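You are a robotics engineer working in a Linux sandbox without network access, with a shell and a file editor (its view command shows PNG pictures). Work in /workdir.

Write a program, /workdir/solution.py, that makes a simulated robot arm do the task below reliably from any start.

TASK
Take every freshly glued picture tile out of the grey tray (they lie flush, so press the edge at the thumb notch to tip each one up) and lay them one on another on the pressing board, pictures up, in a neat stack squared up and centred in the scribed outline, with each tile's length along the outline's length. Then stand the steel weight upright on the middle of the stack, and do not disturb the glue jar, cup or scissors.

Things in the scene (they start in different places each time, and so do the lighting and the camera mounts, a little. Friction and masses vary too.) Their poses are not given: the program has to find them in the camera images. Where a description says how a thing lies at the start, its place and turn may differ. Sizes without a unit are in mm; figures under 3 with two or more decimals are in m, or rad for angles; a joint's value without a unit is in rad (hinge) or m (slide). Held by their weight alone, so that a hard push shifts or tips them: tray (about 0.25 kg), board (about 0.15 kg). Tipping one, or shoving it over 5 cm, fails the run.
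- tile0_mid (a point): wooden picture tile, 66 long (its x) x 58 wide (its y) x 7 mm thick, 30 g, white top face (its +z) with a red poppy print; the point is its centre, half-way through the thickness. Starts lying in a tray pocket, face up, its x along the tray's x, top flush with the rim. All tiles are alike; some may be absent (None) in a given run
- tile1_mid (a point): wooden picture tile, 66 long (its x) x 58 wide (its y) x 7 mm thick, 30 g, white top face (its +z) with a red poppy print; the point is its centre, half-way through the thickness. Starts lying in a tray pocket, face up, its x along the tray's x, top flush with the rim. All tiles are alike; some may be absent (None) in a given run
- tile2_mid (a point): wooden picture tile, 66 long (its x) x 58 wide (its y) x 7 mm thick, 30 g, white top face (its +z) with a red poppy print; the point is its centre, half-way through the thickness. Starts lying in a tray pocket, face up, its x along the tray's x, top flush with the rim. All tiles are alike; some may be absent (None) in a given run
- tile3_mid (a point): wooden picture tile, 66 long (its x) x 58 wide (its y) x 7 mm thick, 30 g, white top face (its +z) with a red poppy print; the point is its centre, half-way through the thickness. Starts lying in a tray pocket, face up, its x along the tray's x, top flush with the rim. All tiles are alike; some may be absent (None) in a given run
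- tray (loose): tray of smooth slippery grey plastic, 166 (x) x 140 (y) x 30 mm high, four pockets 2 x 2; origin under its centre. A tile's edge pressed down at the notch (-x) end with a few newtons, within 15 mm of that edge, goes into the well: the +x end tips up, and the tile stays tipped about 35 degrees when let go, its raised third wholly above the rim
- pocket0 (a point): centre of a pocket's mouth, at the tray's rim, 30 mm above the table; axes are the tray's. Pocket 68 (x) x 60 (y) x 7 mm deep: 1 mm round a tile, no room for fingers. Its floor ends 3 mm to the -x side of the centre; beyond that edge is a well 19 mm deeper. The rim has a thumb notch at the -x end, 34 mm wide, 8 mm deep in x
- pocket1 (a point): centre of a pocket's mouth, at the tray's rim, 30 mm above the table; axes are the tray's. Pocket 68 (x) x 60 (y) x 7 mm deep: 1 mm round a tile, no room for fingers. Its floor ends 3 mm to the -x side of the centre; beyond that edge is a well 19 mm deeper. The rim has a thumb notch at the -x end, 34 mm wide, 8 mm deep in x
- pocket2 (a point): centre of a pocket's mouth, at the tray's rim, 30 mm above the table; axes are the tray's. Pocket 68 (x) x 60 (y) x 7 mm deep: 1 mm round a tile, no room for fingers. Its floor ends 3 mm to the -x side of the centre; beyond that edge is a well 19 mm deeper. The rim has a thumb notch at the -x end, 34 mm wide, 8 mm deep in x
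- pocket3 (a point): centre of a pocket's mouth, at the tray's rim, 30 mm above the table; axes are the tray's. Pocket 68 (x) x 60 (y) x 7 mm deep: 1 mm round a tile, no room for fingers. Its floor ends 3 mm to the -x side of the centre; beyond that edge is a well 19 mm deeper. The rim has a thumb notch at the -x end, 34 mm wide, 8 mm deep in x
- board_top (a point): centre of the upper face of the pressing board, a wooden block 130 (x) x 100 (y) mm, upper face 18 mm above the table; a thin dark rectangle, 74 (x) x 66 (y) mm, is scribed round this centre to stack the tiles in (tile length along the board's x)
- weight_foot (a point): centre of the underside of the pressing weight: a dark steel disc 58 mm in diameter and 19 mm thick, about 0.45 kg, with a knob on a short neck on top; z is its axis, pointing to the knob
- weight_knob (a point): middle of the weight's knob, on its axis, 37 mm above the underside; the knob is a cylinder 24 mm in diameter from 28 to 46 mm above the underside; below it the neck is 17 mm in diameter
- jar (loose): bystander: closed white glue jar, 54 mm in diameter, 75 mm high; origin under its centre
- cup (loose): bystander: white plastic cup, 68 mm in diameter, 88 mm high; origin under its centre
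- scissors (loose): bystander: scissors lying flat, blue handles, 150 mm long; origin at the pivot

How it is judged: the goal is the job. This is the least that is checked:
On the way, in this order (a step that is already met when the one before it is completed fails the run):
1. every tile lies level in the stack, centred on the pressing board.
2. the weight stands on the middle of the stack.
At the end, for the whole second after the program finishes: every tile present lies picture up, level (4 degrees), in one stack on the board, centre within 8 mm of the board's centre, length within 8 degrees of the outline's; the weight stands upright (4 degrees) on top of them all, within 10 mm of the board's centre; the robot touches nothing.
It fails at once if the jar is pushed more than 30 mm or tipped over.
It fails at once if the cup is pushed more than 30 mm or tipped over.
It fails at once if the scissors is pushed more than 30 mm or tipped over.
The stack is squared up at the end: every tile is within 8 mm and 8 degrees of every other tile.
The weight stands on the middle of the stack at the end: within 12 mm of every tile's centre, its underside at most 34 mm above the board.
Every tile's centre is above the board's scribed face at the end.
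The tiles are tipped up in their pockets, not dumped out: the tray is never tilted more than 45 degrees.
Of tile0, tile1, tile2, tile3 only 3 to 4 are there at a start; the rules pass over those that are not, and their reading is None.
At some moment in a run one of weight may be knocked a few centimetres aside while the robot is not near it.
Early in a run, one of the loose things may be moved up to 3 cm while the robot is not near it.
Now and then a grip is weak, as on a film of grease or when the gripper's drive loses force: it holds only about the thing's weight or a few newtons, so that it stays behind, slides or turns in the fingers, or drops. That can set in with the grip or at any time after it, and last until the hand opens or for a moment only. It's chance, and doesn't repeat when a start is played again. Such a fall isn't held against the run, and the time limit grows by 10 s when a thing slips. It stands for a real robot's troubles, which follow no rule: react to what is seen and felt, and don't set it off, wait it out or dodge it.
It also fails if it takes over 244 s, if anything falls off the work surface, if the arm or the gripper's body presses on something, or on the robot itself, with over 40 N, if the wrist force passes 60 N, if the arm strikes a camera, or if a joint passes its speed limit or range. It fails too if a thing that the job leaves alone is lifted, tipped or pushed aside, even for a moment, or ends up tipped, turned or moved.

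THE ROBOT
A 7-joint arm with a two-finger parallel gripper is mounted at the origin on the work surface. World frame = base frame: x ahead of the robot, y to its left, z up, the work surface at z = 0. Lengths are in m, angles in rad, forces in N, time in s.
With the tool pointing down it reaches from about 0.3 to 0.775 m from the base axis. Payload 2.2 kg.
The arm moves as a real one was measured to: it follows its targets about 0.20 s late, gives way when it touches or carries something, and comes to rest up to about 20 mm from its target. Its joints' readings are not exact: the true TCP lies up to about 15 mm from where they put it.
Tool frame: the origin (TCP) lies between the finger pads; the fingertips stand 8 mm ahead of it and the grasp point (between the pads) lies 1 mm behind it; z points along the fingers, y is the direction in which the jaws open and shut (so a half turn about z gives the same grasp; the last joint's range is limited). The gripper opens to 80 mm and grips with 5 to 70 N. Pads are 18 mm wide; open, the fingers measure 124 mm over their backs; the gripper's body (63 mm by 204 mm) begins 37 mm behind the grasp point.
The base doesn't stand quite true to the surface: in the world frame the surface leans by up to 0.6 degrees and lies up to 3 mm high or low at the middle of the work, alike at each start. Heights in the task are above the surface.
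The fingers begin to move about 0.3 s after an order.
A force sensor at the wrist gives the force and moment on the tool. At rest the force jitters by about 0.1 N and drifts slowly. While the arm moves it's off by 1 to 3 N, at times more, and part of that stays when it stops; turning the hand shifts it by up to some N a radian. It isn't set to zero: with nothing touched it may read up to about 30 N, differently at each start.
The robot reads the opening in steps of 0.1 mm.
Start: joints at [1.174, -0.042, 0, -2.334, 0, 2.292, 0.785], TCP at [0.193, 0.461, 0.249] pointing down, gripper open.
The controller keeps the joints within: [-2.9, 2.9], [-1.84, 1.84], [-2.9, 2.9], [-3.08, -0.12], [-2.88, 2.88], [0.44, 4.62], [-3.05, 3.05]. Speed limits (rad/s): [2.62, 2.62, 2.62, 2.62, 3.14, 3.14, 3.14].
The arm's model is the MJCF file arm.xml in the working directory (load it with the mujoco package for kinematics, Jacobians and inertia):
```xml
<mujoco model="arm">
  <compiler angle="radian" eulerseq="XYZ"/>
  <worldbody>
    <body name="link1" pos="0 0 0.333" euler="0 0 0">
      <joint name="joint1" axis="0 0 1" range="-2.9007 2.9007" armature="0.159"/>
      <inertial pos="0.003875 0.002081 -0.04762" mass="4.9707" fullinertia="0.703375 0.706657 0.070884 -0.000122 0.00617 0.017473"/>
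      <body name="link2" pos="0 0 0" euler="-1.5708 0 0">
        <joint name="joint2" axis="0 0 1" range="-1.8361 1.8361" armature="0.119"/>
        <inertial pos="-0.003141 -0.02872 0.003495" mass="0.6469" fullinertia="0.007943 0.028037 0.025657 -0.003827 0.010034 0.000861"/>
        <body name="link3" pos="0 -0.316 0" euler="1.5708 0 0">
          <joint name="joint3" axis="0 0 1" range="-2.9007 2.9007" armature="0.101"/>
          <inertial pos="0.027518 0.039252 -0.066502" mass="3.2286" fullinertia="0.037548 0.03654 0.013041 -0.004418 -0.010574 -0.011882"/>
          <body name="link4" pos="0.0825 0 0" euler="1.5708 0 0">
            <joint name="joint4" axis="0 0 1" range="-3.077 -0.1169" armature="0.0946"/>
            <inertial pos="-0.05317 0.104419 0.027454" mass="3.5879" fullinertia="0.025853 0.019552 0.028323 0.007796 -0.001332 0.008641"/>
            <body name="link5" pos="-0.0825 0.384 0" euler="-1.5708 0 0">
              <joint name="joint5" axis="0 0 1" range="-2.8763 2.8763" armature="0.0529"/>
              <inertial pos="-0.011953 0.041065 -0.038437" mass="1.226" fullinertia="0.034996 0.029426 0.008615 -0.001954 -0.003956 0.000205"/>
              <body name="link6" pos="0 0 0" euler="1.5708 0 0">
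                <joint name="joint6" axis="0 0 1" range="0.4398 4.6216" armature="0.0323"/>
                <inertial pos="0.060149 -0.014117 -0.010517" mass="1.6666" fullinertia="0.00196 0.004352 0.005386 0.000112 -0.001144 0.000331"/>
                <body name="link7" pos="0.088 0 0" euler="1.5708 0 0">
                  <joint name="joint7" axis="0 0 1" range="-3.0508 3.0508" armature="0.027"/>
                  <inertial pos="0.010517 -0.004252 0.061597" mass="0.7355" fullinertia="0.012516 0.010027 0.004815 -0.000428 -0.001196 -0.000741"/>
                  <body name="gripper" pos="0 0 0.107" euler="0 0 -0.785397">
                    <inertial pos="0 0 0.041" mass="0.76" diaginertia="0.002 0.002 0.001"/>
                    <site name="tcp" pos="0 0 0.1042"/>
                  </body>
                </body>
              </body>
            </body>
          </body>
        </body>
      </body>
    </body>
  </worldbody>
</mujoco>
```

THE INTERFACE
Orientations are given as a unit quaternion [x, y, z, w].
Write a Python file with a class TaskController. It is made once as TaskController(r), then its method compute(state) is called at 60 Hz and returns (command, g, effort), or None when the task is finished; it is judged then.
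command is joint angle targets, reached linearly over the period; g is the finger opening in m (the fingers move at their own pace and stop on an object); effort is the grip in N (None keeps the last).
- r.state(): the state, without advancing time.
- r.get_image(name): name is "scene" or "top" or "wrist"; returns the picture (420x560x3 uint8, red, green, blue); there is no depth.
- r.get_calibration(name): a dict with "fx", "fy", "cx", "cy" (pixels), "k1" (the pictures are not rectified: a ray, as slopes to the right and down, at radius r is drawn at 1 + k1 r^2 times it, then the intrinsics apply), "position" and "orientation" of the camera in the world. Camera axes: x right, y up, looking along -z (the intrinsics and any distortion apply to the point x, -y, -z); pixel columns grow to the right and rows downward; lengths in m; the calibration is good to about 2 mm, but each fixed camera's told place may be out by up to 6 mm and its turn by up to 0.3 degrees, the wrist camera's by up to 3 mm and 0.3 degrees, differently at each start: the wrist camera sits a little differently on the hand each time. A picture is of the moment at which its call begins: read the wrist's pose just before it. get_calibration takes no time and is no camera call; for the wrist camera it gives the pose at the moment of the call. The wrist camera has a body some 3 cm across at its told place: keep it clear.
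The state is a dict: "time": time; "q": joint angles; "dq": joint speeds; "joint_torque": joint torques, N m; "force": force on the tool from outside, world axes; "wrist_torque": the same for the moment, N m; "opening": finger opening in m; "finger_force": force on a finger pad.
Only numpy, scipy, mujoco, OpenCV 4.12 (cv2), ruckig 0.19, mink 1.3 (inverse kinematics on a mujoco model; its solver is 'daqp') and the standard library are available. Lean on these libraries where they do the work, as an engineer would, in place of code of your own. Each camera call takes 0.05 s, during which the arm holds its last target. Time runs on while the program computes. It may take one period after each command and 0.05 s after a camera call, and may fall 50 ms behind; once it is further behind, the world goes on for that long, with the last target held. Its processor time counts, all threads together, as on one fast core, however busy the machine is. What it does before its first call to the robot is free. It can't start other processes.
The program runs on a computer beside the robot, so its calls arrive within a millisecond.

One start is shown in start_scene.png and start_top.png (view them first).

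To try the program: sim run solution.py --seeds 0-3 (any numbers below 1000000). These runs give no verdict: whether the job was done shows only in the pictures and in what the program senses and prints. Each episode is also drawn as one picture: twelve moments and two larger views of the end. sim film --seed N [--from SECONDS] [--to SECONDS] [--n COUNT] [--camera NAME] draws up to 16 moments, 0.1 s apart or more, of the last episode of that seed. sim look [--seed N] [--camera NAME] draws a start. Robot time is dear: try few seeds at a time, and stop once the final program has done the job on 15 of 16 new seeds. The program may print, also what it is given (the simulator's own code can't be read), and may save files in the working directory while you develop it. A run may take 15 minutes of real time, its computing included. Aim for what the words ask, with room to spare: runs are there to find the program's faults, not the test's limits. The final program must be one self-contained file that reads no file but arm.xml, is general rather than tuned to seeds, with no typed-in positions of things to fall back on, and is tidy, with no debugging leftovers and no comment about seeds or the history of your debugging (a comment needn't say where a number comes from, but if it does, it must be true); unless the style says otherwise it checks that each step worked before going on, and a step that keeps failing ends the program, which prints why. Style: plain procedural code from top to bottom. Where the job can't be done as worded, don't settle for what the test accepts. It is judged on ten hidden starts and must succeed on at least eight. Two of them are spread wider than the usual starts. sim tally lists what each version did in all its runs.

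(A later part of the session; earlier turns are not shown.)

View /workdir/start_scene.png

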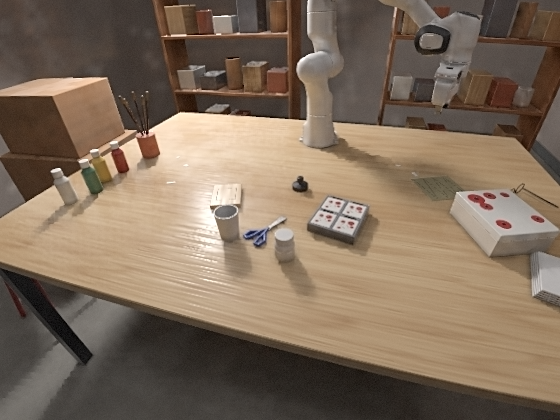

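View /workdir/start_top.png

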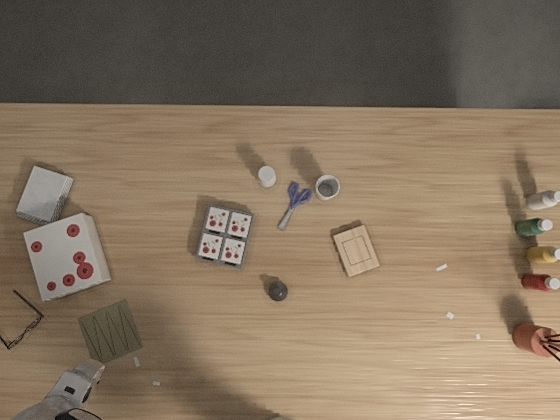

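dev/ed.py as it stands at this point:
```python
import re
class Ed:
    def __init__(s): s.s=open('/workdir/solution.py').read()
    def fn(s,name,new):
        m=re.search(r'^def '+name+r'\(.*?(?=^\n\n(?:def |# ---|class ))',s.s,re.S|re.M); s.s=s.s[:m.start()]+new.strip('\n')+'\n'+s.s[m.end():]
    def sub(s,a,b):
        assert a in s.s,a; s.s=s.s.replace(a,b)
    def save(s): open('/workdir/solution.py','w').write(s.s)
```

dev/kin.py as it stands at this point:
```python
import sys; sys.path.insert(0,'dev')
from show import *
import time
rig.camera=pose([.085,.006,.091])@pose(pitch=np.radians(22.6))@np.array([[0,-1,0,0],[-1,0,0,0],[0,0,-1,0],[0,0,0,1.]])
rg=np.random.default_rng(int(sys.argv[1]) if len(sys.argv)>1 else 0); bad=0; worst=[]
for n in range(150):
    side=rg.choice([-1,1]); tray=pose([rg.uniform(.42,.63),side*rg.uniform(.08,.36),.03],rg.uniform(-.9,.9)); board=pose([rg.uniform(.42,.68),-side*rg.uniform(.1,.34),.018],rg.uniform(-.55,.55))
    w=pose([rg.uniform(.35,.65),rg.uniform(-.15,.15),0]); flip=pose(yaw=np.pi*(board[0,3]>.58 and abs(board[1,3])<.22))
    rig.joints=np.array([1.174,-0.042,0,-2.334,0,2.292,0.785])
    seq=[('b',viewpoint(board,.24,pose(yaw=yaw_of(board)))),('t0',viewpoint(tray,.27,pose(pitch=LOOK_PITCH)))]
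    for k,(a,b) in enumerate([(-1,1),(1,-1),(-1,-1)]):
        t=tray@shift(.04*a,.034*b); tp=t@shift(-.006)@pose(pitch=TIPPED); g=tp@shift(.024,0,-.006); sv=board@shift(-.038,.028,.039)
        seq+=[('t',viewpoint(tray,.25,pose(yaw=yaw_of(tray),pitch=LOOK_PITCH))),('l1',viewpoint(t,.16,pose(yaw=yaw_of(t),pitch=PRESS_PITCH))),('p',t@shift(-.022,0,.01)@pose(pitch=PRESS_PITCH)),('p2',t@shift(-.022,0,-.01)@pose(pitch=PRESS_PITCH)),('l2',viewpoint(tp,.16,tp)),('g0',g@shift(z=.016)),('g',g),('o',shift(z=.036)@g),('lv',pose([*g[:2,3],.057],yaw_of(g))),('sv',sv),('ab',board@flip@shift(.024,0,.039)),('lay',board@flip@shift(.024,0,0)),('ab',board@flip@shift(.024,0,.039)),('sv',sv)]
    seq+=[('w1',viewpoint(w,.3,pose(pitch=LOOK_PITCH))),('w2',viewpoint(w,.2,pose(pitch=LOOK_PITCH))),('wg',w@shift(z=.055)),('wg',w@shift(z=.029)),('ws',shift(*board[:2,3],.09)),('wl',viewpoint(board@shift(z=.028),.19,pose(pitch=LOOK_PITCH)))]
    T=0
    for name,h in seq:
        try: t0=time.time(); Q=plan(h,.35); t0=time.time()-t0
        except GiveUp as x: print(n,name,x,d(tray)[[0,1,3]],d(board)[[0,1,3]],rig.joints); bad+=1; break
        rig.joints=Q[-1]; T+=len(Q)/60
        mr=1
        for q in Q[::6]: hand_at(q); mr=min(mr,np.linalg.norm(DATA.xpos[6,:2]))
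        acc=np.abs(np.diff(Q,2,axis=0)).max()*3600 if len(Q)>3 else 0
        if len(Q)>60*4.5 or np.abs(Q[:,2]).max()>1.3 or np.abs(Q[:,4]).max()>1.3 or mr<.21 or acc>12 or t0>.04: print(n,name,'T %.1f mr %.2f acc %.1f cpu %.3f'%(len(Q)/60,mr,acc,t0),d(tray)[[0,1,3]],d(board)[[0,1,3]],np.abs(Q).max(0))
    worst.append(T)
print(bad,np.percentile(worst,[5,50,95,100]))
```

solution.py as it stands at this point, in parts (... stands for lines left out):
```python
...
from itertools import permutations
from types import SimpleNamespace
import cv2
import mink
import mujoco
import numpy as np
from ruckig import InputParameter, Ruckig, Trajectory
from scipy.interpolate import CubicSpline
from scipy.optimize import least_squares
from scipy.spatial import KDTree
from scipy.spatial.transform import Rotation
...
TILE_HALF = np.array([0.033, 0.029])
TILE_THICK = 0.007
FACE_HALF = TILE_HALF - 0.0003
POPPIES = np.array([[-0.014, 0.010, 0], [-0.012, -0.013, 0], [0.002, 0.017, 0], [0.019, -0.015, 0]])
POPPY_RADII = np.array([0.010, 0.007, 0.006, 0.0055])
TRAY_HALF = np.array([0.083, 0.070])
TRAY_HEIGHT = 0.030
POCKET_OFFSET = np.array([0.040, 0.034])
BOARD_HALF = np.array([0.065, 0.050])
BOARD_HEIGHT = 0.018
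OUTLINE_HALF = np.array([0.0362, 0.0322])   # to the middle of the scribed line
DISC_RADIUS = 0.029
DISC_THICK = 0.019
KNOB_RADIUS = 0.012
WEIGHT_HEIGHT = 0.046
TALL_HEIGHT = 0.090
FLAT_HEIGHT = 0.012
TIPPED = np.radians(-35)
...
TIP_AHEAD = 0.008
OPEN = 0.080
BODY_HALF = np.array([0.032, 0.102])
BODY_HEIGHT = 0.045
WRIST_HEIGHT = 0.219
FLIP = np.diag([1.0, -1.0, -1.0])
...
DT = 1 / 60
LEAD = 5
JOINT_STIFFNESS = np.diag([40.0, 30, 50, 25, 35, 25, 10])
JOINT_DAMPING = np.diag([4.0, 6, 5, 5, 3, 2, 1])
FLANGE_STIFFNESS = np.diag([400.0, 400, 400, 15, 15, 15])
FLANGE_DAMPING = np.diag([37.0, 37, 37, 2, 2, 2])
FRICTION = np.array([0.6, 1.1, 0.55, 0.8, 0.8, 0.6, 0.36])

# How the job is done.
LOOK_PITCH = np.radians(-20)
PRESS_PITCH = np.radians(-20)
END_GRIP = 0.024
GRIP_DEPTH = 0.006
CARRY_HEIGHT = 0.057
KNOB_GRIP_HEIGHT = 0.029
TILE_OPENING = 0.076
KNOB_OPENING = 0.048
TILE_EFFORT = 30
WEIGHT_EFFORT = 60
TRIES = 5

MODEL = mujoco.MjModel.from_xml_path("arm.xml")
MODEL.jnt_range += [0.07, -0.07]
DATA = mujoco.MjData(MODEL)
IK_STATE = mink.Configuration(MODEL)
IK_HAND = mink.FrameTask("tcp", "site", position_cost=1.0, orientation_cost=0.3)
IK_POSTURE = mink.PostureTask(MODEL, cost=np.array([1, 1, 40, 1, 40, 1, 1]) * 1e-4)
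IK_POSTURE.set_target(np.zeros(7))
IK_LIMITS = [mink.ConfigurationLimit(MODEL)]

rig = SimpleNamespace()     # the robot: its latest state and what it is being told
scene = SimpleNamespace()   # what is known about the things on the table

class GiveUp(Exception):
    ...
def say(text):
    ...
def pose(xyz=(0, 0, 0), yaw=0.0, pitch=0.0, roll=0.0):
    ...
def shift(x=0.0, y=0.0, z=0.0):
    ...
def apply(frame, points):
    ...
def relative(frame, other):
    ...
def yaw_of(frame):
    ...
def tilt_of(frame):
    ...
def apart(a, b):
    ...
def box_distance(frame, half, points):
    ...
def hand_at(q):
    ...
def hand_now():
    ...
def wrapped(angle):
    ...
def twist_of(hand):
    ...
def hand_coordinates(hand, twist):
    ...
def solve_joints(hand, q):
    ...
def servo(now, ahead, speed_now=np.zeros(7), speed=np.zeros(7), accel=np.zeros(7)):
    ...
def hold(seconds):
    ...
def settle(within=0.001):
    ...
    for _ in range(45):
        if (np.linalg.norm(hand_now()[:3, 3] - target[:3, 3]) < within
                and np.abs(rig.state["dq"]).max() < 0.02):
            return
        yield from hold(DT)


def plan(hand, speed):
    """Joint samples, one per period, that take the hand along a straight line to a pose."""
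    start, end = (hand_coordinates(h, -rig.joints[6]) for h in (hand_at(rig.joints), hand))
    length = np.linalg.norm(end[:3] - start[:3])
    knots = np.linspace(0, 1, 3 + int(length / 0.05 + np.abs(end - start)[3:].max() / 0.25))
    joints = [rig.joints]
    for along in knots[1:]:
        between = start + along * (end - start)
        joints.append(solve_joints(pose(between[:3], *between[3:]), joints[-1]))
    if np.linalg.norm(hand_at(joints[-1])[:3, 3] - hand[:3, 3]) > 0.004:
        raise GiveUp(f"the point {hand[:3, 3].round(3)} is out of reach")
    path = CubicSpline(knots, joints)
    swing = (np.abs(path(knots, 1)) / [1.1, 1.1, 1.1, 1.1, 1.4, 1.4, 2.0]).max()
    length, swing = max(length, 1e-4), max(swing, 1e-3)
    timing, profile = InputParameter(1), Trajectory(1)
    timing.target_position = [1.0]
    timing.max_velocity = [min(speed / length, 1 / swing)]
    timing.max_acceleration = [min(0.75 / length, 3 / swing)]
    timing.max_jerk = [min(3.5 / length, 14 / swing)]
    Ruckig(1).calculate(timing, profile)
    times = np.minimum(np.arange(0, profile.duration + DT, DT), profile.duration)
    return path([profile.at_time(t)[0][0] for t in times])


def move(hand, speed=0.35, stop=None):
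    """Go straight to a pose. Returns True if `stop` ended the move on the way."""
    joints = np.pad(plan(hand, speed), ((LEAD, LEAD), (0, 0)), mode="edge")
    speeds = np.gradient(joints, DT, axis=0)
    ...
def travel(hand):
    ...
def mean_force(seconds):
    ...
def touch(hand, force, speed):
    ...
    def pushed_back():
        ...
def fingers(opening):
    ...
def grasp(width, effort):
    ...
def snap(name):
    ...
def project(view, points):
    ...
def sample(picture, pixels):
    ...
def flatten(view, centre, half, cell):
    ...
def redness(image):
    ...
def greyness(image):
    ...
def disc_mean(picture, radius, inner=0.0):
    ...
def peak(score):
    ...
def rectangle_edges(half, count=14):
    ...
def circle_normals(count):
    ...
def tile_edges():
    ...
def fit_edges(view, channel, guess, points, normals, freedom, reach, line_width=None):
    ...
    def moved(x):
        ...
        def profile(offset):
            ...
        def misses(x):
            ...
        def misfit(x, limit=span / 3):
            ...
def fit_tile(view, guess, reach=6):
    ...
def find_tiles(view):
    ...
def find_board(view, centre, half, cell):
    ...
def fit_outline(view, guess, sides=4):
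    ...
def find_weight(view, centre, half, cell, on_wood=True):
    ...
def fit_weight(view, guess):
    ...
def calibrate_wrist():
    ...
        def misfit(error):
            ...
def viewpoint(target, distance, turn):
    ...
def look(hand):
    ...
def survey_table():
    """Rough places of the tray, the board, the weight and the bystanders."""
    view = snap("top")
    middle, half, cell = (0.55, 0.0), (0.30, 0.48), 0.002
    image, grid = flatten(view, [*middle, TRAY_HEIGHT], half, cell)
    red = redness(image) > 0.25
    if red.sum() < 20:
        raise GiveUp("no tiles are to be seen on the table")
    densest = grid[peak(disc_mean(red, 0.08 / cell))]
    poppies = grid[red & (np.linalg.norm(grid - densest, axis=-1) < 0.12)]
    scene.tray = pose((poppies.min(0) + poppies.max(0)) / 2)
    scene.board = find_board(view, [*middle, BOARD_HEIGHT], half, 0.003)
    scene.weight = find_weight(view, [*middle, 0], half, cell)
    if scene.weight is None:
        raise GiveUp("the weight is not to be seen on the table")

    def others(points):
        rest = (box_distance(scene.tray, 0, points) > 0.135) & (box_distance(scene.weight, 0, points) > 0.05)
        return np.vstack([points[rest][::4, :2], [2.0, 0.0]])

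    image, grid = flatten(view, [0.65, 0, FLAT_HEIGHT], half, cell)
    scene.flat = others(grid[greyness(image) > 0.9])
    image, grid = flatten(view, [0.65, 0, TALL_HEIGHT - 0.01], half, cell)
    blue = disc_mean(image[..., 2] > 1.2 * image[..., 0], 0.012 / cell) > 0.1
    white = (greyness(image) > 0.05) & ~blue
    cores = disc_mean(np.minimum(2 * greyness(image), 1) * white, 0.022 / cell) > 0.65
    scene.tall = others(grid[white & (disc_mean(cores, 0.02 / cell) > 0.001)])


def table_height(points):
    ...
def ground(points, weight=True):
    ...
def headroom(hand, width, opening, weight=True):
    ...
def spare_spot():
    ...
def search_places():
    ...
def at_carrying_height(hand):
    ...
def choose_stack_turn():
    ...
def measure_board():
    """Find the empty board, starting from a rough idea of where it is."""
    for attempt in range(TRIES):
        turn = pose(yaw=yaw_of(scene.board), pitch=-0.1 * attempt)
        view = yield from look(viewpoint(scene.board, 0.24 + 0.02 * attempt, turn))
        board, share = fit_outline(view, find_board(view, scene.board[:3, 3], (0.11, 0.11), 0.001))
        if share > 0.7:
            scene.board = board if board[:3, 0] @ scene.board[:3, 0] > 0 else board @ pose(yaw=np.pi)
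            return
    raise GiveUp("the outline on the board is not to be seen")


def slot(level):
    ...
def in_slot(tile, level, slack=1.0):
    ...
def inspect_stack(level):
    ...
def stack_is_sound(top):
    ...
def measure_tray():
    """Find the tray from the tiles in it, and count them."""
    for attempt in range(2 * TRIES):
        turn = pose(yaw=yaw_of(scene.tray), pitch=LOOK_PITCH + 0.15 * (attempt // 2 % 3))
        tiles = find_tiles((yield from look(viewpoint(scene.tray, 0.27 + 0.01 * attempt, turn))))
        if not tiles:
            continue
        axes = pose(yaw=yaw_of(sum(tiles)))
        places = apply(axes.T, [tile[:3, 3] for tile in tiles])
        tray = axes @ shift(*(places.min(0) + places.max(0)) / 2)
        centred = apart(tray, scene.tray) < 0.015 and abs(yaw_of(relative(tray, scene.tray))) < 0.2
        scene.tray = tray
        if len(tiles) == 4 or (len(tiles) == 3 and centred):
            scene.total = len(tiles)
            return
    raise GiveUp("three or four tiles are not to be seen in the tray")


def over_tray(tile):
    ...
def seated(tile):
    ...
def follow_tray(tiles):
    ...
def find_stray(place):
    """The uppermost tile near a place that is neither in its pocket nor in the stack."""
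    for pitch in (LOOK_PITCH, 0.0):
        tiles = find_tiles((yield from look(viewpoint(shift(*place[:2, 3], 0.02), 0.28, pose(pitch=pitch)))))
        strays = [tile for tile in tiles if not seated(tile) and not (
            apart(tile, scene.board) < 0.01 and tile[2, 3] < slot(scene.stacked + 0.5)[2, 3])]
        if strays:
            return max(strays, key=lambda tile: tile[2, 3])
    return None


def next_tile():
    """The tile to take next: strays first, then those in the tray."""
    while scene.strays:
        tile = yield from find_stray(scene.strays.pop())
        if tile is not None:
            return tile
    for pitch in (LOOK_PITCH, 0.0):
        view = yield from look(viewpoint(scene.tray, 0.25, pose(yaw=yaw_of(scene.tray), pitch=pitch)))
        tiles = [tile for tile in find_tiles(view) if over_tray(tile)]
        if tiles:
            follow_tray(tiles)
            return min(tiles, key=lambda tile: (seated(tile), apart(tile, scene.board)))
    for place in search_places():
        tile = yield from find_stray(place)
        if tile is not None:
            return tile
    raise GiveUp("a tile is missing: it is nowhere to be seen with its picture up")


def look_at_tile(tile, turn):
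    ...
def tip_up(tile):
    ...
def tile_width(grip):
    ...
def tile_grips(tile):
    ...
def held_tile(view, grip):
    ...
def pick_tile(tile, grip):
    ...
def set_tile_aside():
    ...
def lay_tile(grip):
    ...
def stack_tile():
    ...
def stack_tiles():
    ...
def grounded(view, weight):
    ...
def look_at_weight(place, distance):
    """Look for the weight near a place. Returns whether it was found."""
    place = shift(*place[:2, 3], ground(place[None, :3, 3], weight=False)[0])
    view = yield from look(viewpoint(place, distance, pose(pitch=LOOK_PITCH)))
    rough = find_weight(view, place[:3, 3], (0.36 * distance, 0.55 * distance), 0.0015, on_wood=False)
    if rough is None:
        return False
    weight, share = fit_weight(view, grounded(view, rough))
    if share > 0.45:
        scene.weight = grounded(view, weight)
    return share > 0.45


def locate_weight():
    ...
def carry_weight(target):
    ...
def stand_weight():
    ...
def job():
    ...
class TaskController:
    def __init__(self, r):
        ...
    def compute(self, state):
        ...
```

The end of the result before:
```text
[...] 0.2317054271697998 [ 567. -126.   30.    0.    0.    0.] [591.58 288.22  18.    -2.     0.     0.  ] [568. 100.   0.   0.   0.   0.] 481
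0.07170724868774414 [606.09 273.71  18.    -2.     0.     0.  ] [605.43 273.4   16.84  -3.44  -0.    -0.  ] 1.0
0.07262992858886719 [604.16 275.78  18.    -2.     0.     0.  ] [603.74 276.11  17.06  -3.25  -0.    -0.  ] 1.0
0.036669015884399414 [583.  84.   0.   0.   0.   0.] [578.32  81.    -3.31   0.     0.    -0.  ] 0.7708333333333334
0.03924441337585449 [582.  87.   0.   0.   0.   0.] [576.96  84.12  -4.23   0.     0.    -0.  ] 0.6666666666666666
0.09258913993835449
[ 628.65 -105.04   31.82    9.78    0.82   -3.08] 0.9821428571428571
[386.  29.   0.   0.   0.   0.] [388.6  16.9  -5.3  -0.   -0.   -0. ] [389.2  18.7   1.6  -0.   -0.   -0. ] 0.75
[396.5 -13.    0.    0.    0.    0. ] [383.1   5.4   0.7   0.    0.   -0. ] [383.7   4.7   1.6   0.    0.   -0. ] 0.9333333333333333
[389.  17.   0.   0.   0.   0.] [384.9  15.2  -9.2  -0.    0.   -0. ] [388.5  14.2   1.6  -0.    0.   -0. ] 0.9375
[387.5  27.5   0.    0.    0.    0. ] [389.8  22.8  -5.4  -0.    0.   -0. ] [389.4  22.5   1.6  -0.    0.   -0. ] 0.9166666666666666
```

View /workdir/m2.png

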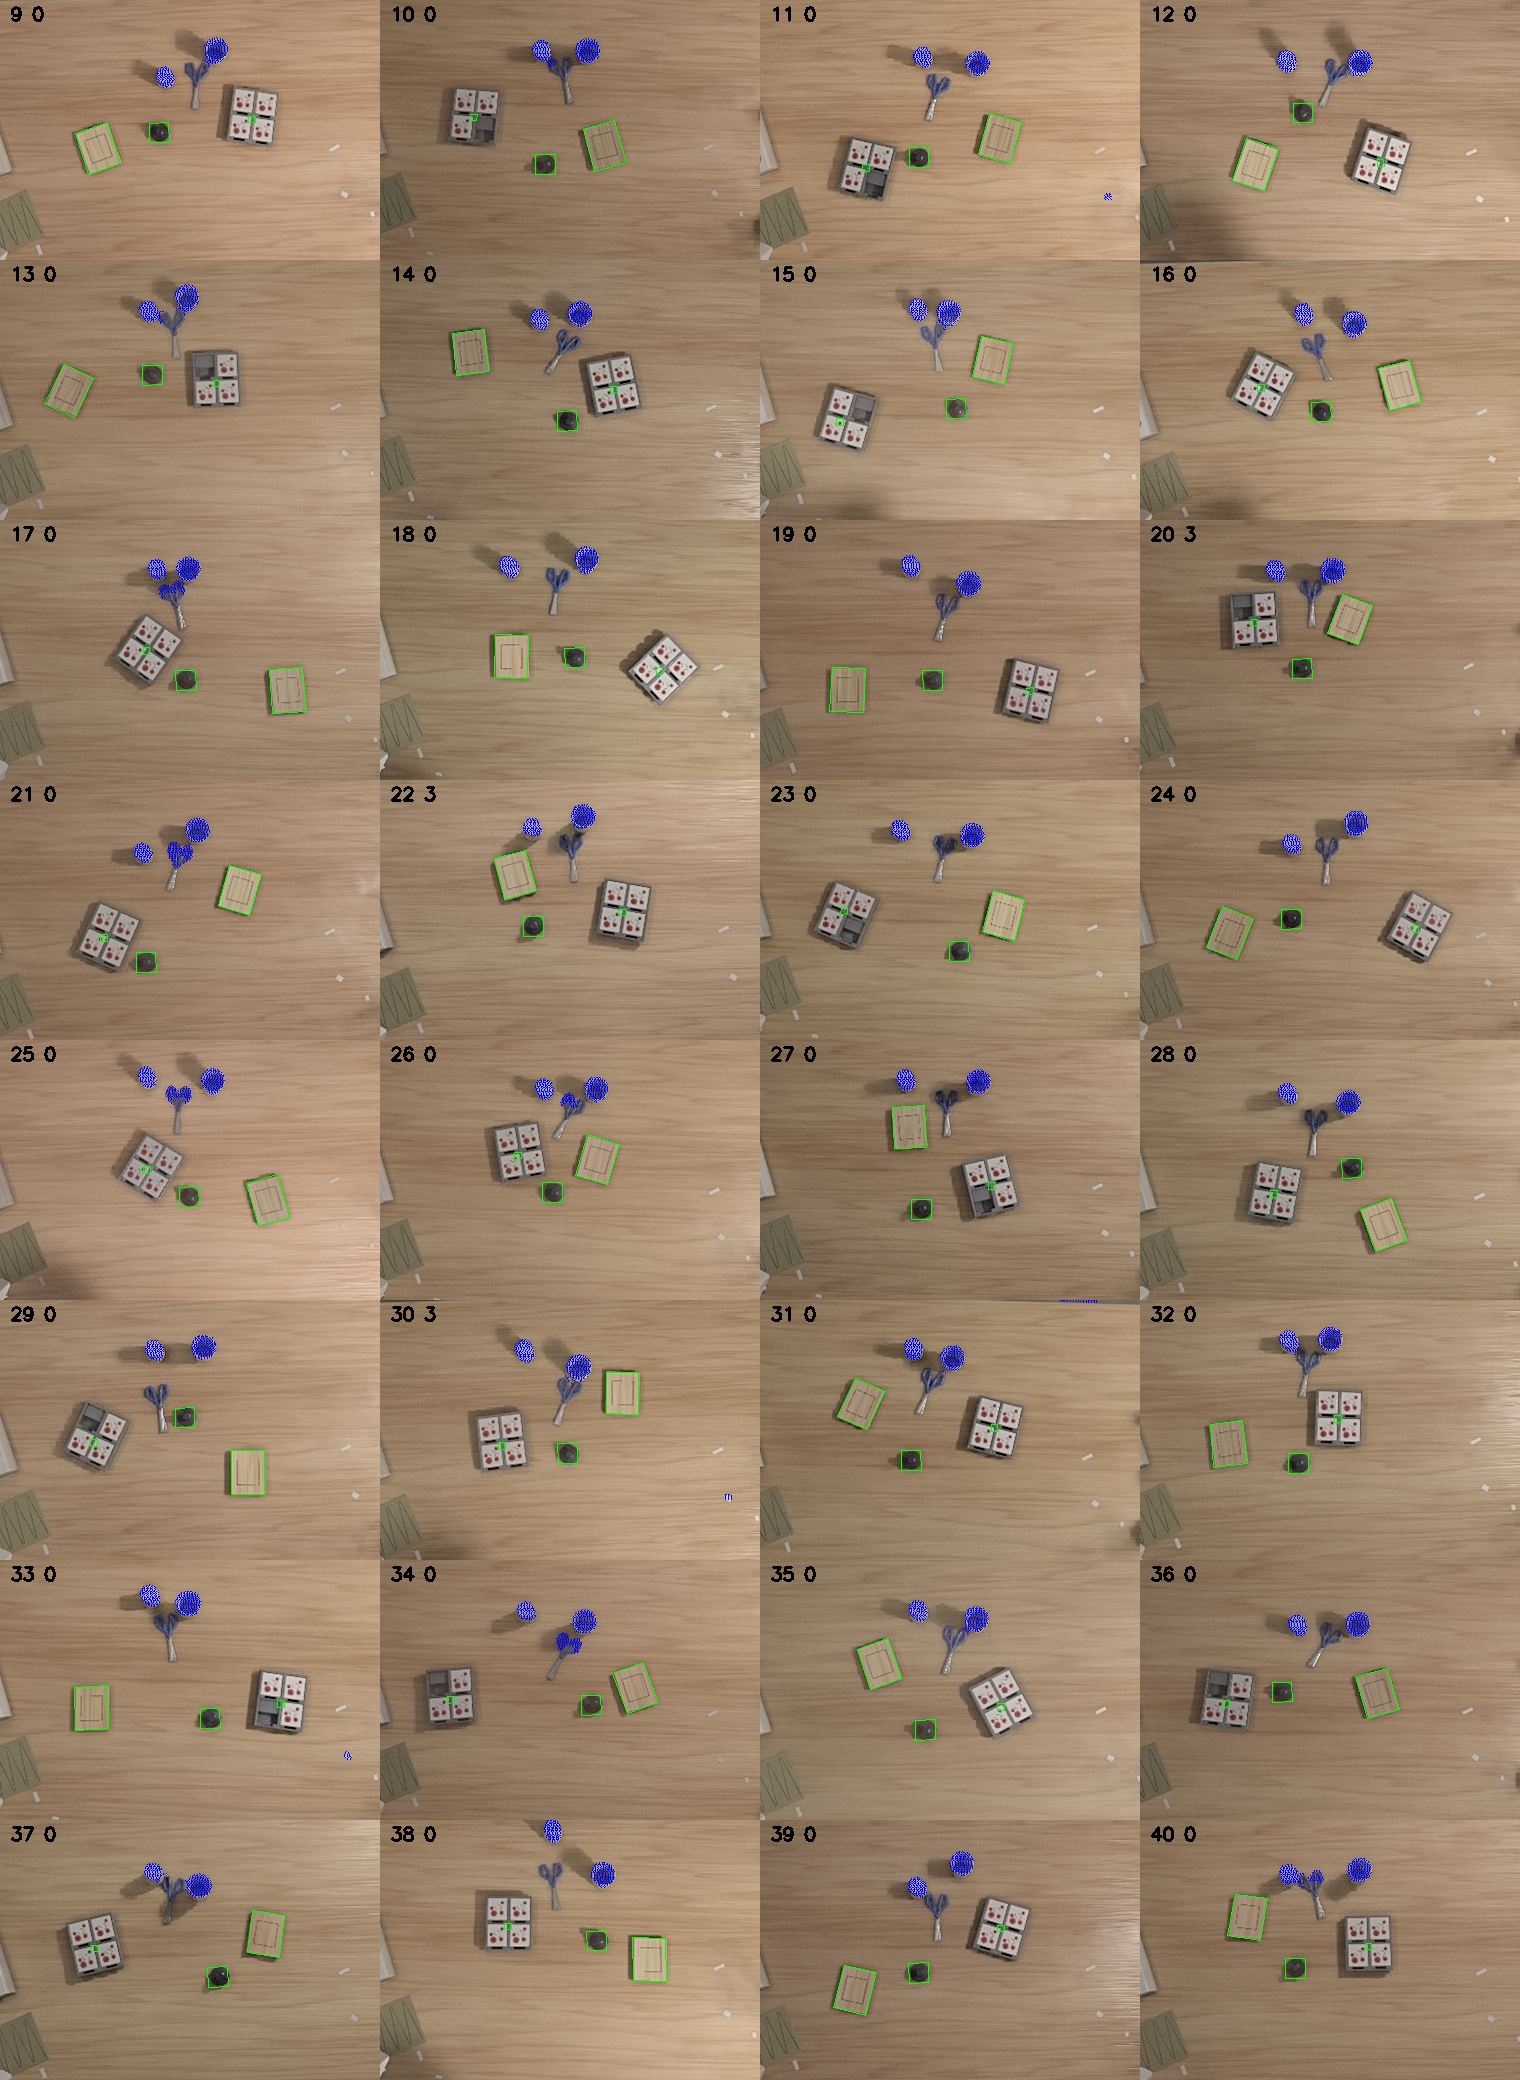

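```bash
cd /workdir; python - <<'E'
import sys,re; sys.path.insert(0,'dev')
from ed import Ed
e=Ed()
e.fn('plan','''
def plan(hand, speed):
    """Joint samples, one per period, that take the hand along a straight line to a pose."""
    start, end = (hand_coordinates(h, -rig.joints[6]) for h in (hand_at(rig.joints), hand))
    length = np.linalg.norm(end[:3] - start[:3])
    pieces = 2 + int(length / 0.05 + np.abs(end - start)[3:].max() / 0.25)
    joints = [rig.joints]
    for between in np.linspace(start, end, pieces + 1)[1:]:
        joints.append(solve_joints(pose(between[:3], *between[3:]), joints[-1]))
    if np.linalg.norm(hand_at(joints[-1])[:3, 3] - hand[:3, 3]) > 0.004:
        raise GiveUp(f"the point {hand[:3, 3].round(3)} is out of reach")
    # The path's parameter is the time that it takes at full speed.
    spans = np.maximum(np.abs(np.diff(joints, axis=0) / JOINT_SPEEDS).max(1), length / pieces / speed)
    knots = np.r_[0, np.cumsum(spans + 1e-4)]
    path = CubicSpline(knots, joints, bc_type="natural")
    effort = max(np.abs(path(knots, 1) / JOINT_SPEEDS).max() / 2.7, length / knots[-1] / 0.75, 0.05)
    timing, profile = InputParameter(1), Trajectory(1)
    timing.target_position = [knots[-1]]
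    timing.max_velocity, timing.max_acceleration, timing.max_jerk = [1.0], [1 / effort], [4.5 / effort]
    Ruckig(1).calculate(timing, profile)
    times = np.minimum(np.arange(0, profile.duration + DT, DT), profile.duration)
    return path([profile.at_time(t)[0][0] for t in times])
''')
e.sub("LOOK_PITCH = np.radians(-20)\n","JOINT_SPEEDS = np.array([1.1, 1.1, 1.1, 1.1, 1.4, 1.4, 2.0])\n")
e.sub("np.array([1, 1, 40, 1, 40, 1, 1])","np.array([1, 1, 20, 1, 60, 1, 1])")
e.sub("pitch=LOOK_PITCH + 0.15 * (attempt // 2 % 3))","pitch=0.15 * (attempt // 2 % 3))")
e.sub("for pitch in (LOOK_PITCH, 0.0):","for pitch in (0.0, 0.25):")
e.sub("viewpoint(place, distance, pose(pitch=LOOK_PITCH))","viewpoint(place, distance, pose())")
e.sub("pitch=-0.1 * attempt","pitch=0.1 * attempt")
e.sub('''    scene.tall = others(grid[white & (disc_mean(cores, 0.02 / cell) > 0.001)])
''','''    blobs = white & (disc_mean(cores, 0.02 / cell) > 0.001)
    _, labels, stats, _ = cv2.connectedComponentsWithStats(blobs.astype(np.uint8))
    scene.tall = others(grid[blobs & (stats[labels, cv2.CC_STAT_AREA] * cell ** 2 > 0.0015)])
''')
e.save()
t=open('dev/kin.py').read().replace("pose(pitch=LOOK_PITCH)","pose()").replace(",pitch=LOOK_PITCH","").replace("np.abs(Q[:,2]).max()>1.3","np.abs(Q[:,2]).max()>1.5")
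open('dev/kin.py','w').write(t)
E
python dev/kin.py | tail -50
```

```text
25 ab T 2.4 mr 0.55 acc 14.8 cpu 0.005 [572.4 104.6 -10.8] [ 647.1 -213.4   26. ] [0.3 0.7 0.2 1.9 0.2 2.5 3. ]
25 sv T 2.4 mr 0.55 acc 14.8 cpu 0.005 [572.4 104.6 -10.8] [ 647.1 -213.4   26. ] [0.3 0.7 0.2 1.9 0.2 2.5 3. ]
25 ab T 2.4 mr 0.55 acc 14.8 cpu 0.006 [572.4 104.6 -10.8] [ 647.1 -213.4   26. ] [0.3 0.7 0.2 1.9 0.2 2.5 3. ]
25 sv T 2.4 mr 0.55 acc 14.8 cpu 0.005 [572.4 104.6 -10.8] [ 647.1 -213.4   26. ] [0.3 0.7 0.2 1.9 0.2 2.5 3. ]
25 ab T 2.4 mr 0.55 acc 14.8 cpu 0.005 [572.4 104.6 -10.8] [ 647.1 -213.4   26. ] [0.3 0.7 0.2 1.9 0.2 2.5 3. ]
25 sv T 2.4 mr 0.55 acc 14.8 cpu 0.005 [572.4 104.6 -10.8] [ 647.1 -213.4   26. ] [0.3 0.7 0.2 1.9 0.2 2.5 3. ]
28 ab T 2.4 mr 0.53 acc 15.6 cpu 0.005 [627.6 131.2  47.8] [ 628.2 -215.5   19.8] [0.4 0.7 0.4 2.  0.4 2.5 3.1]
28 sv T 2.4 mr 0.53 acc 15.8 cpu 0.005 [627.6 131.2  47.8] [ 628.2 -215.5   19.8] [0.4 0.7 0.4 2.  0.4 2.5 3.1]
28 ab T 2.4 mr 0.53 acc 15.6 cpu 0.005 [627.6 131.2  47.8] [ 628.2 -215.5   19.8] [0.4 0.7 0.4 2.  0.4 2.5 3.1]
28 sv T 2.4 mr 0.53 acc 15.8 cpu 0.005 [627.6 131.2  47.8] [ 628.2 -215.5   19.8] [0.4 0.7 0.4 2.  0.4 2.5 3.1]
28 ab T 2.4 mr 0.53 acc 15.6 cpu 0.005 [627.6 131.2  47.8] [ 628.2 -215.5   19.8] [0.4 0.7 0.4 2.  0.4 2.5 3.1]
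28 sv T 2.4 mr 0.53 acc 15.8 cpu 0.005 [627.6 131.2  47.8] [ 628.2 -215.5   19.8] [0.4 0.7 0.4 2.  0.4 2.5 3.1]
58 ab T 2.4 mr 0.57 acc 16.5 cpu 0.005 [548.3 187.2   6.8] [ 676.3 -202.7   21.6] [0.3 0.8 0.4 1.8 0.4 2.5 3.1]
58 sv T 2.4 mr 0.57 acc 16.1 cpu 0.005 [548.3 187.2   6.8] [ 676.3 -202.7   21.6] [0.3 0.8 0.4 1.8 0.4 2.5 3.1]
58 ab T 2.4 mr 0.57 acc 16.5 cpu 0.005 [548.3 187.2   6.8] [ 676.3 -202.7   21.6] [0.3 0.8 0.4 1.8 0.4 2.5 3.1]
58 sv T 2.4 mr 0.57 acc 16.1 cpu 0.005 [548.3 187.2   6.8] [ 676.3 -202.7   21.6] [0.3 0.8 0.4 1.8 0.4 2.5 3.1]
58 ab T 2.4 mr 0.57 acc 16.5 cpu 0.005 [548.3 187.2   6.8] [ 676.3 -202.7   21.6] [0.3 0.8 0.4 1.8 0.4 2.5 3.1]
58 sv T 2.4 mr 0.57 acc 16.1 cpu 0.005 [548.3 187.2   6.8] [ 676.3 -202.7   21.6] [0.3 0.8 0.4 1.8 0.4 2.5 3.1]
131 l1 T 2.2 mr 0.27 acc 15.9 cpu 0.003 [ 462.2 -103.7  -33.9] [548.6 185.9  20.9] [1.1 0.1 1.2 2.9 0.5 3.  1.6]
140 ab T 2.4 mr 0.52 acc 16.6 cpu 0.005 [534.5 142.2  20.9] [ 632.6 -159.1   22.7] [0.3 0.7 0.4 2.  0.4 2.6 3. ]
140 sv T 2.4 mr 0.52 acc 16.6 cpu 0.005 [534.5 142.2  20.9] [ 632.6 -159.1   22.7] [0.3 0.7 0.4 2.  0.4 2.6 3. ]
140 ab T 2.4 mr 0.52 acc 16.6 cpu 0.005 [534.5 142.2  20.9] [ 632.6 -159.1   22.7] [0.3 0.7 0.4 2.  0.4 2.6 3. ]
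140 sv T 2.4 mr 0.52 acc 16.6 cpu 0.005 [534.5 142.2  20.9] [ 632.6 -159.1   22.7] [0.3 0.7 0.4 2.  0.4 2.6 3. ]
140 ab T 2.4 mr 0.52 acc 16.6 cpu 0.005 [534.5 142.2  20.9] [ 632.6 -159.1   22.7] [0.3 0.7 0.4 2.  0.4 2.6 3. ]
140 sv T 2.4 mr 0.52 acc 16.6 cpu 0.006 [534.5 142.2  20.9] [ 632.6 -159.1   22.7] [0.3 0.7 0.4 2.  0.4 2.6 3. ]
141 g0 T 1.4 mr 0.24 acc 13.7 cpu 0.002 [ 447.6 -166.1  -13. ] [600.8 176.    1.9] [0.8 0.5 0.4 2.9 0.1 3.9 0.7]
142 l1 T 2.3 mr 0.27 acc 16.2 cpu 0.003 [431.8 146.4   4.7] [ 648.2 -257.8    6.8] [1.7 0.1 1.2 2.8 0.5 3.  1.6]
142 l1 T 1.6 mr 0.28 acc 12.4 cpu 0.003 [431.8 146.4   4.7] [ 648.2 -257.8    6.8] [0.7 0.2 0.4 2.8 0.2 3.4 1.1]
142 l2 T 1.9 mr 0.23 acc 3.7 cpu 0.003 [431.8 146.4   4.7] [ 648.2 -257.8    6.8] [2.  0.4 1.6 2.9 0.1 3.6 1.1]
142 g0 T 1.9 mr 0.22 acc 4.1 cpu 0.005 [431.8 146.4   4.7] [ 648.2 -257.8    6.8] [2.  0.5 1.6 2.9 0.1 3.9 1.1]
0 [51.2 55.1 62.1 66.6]
```

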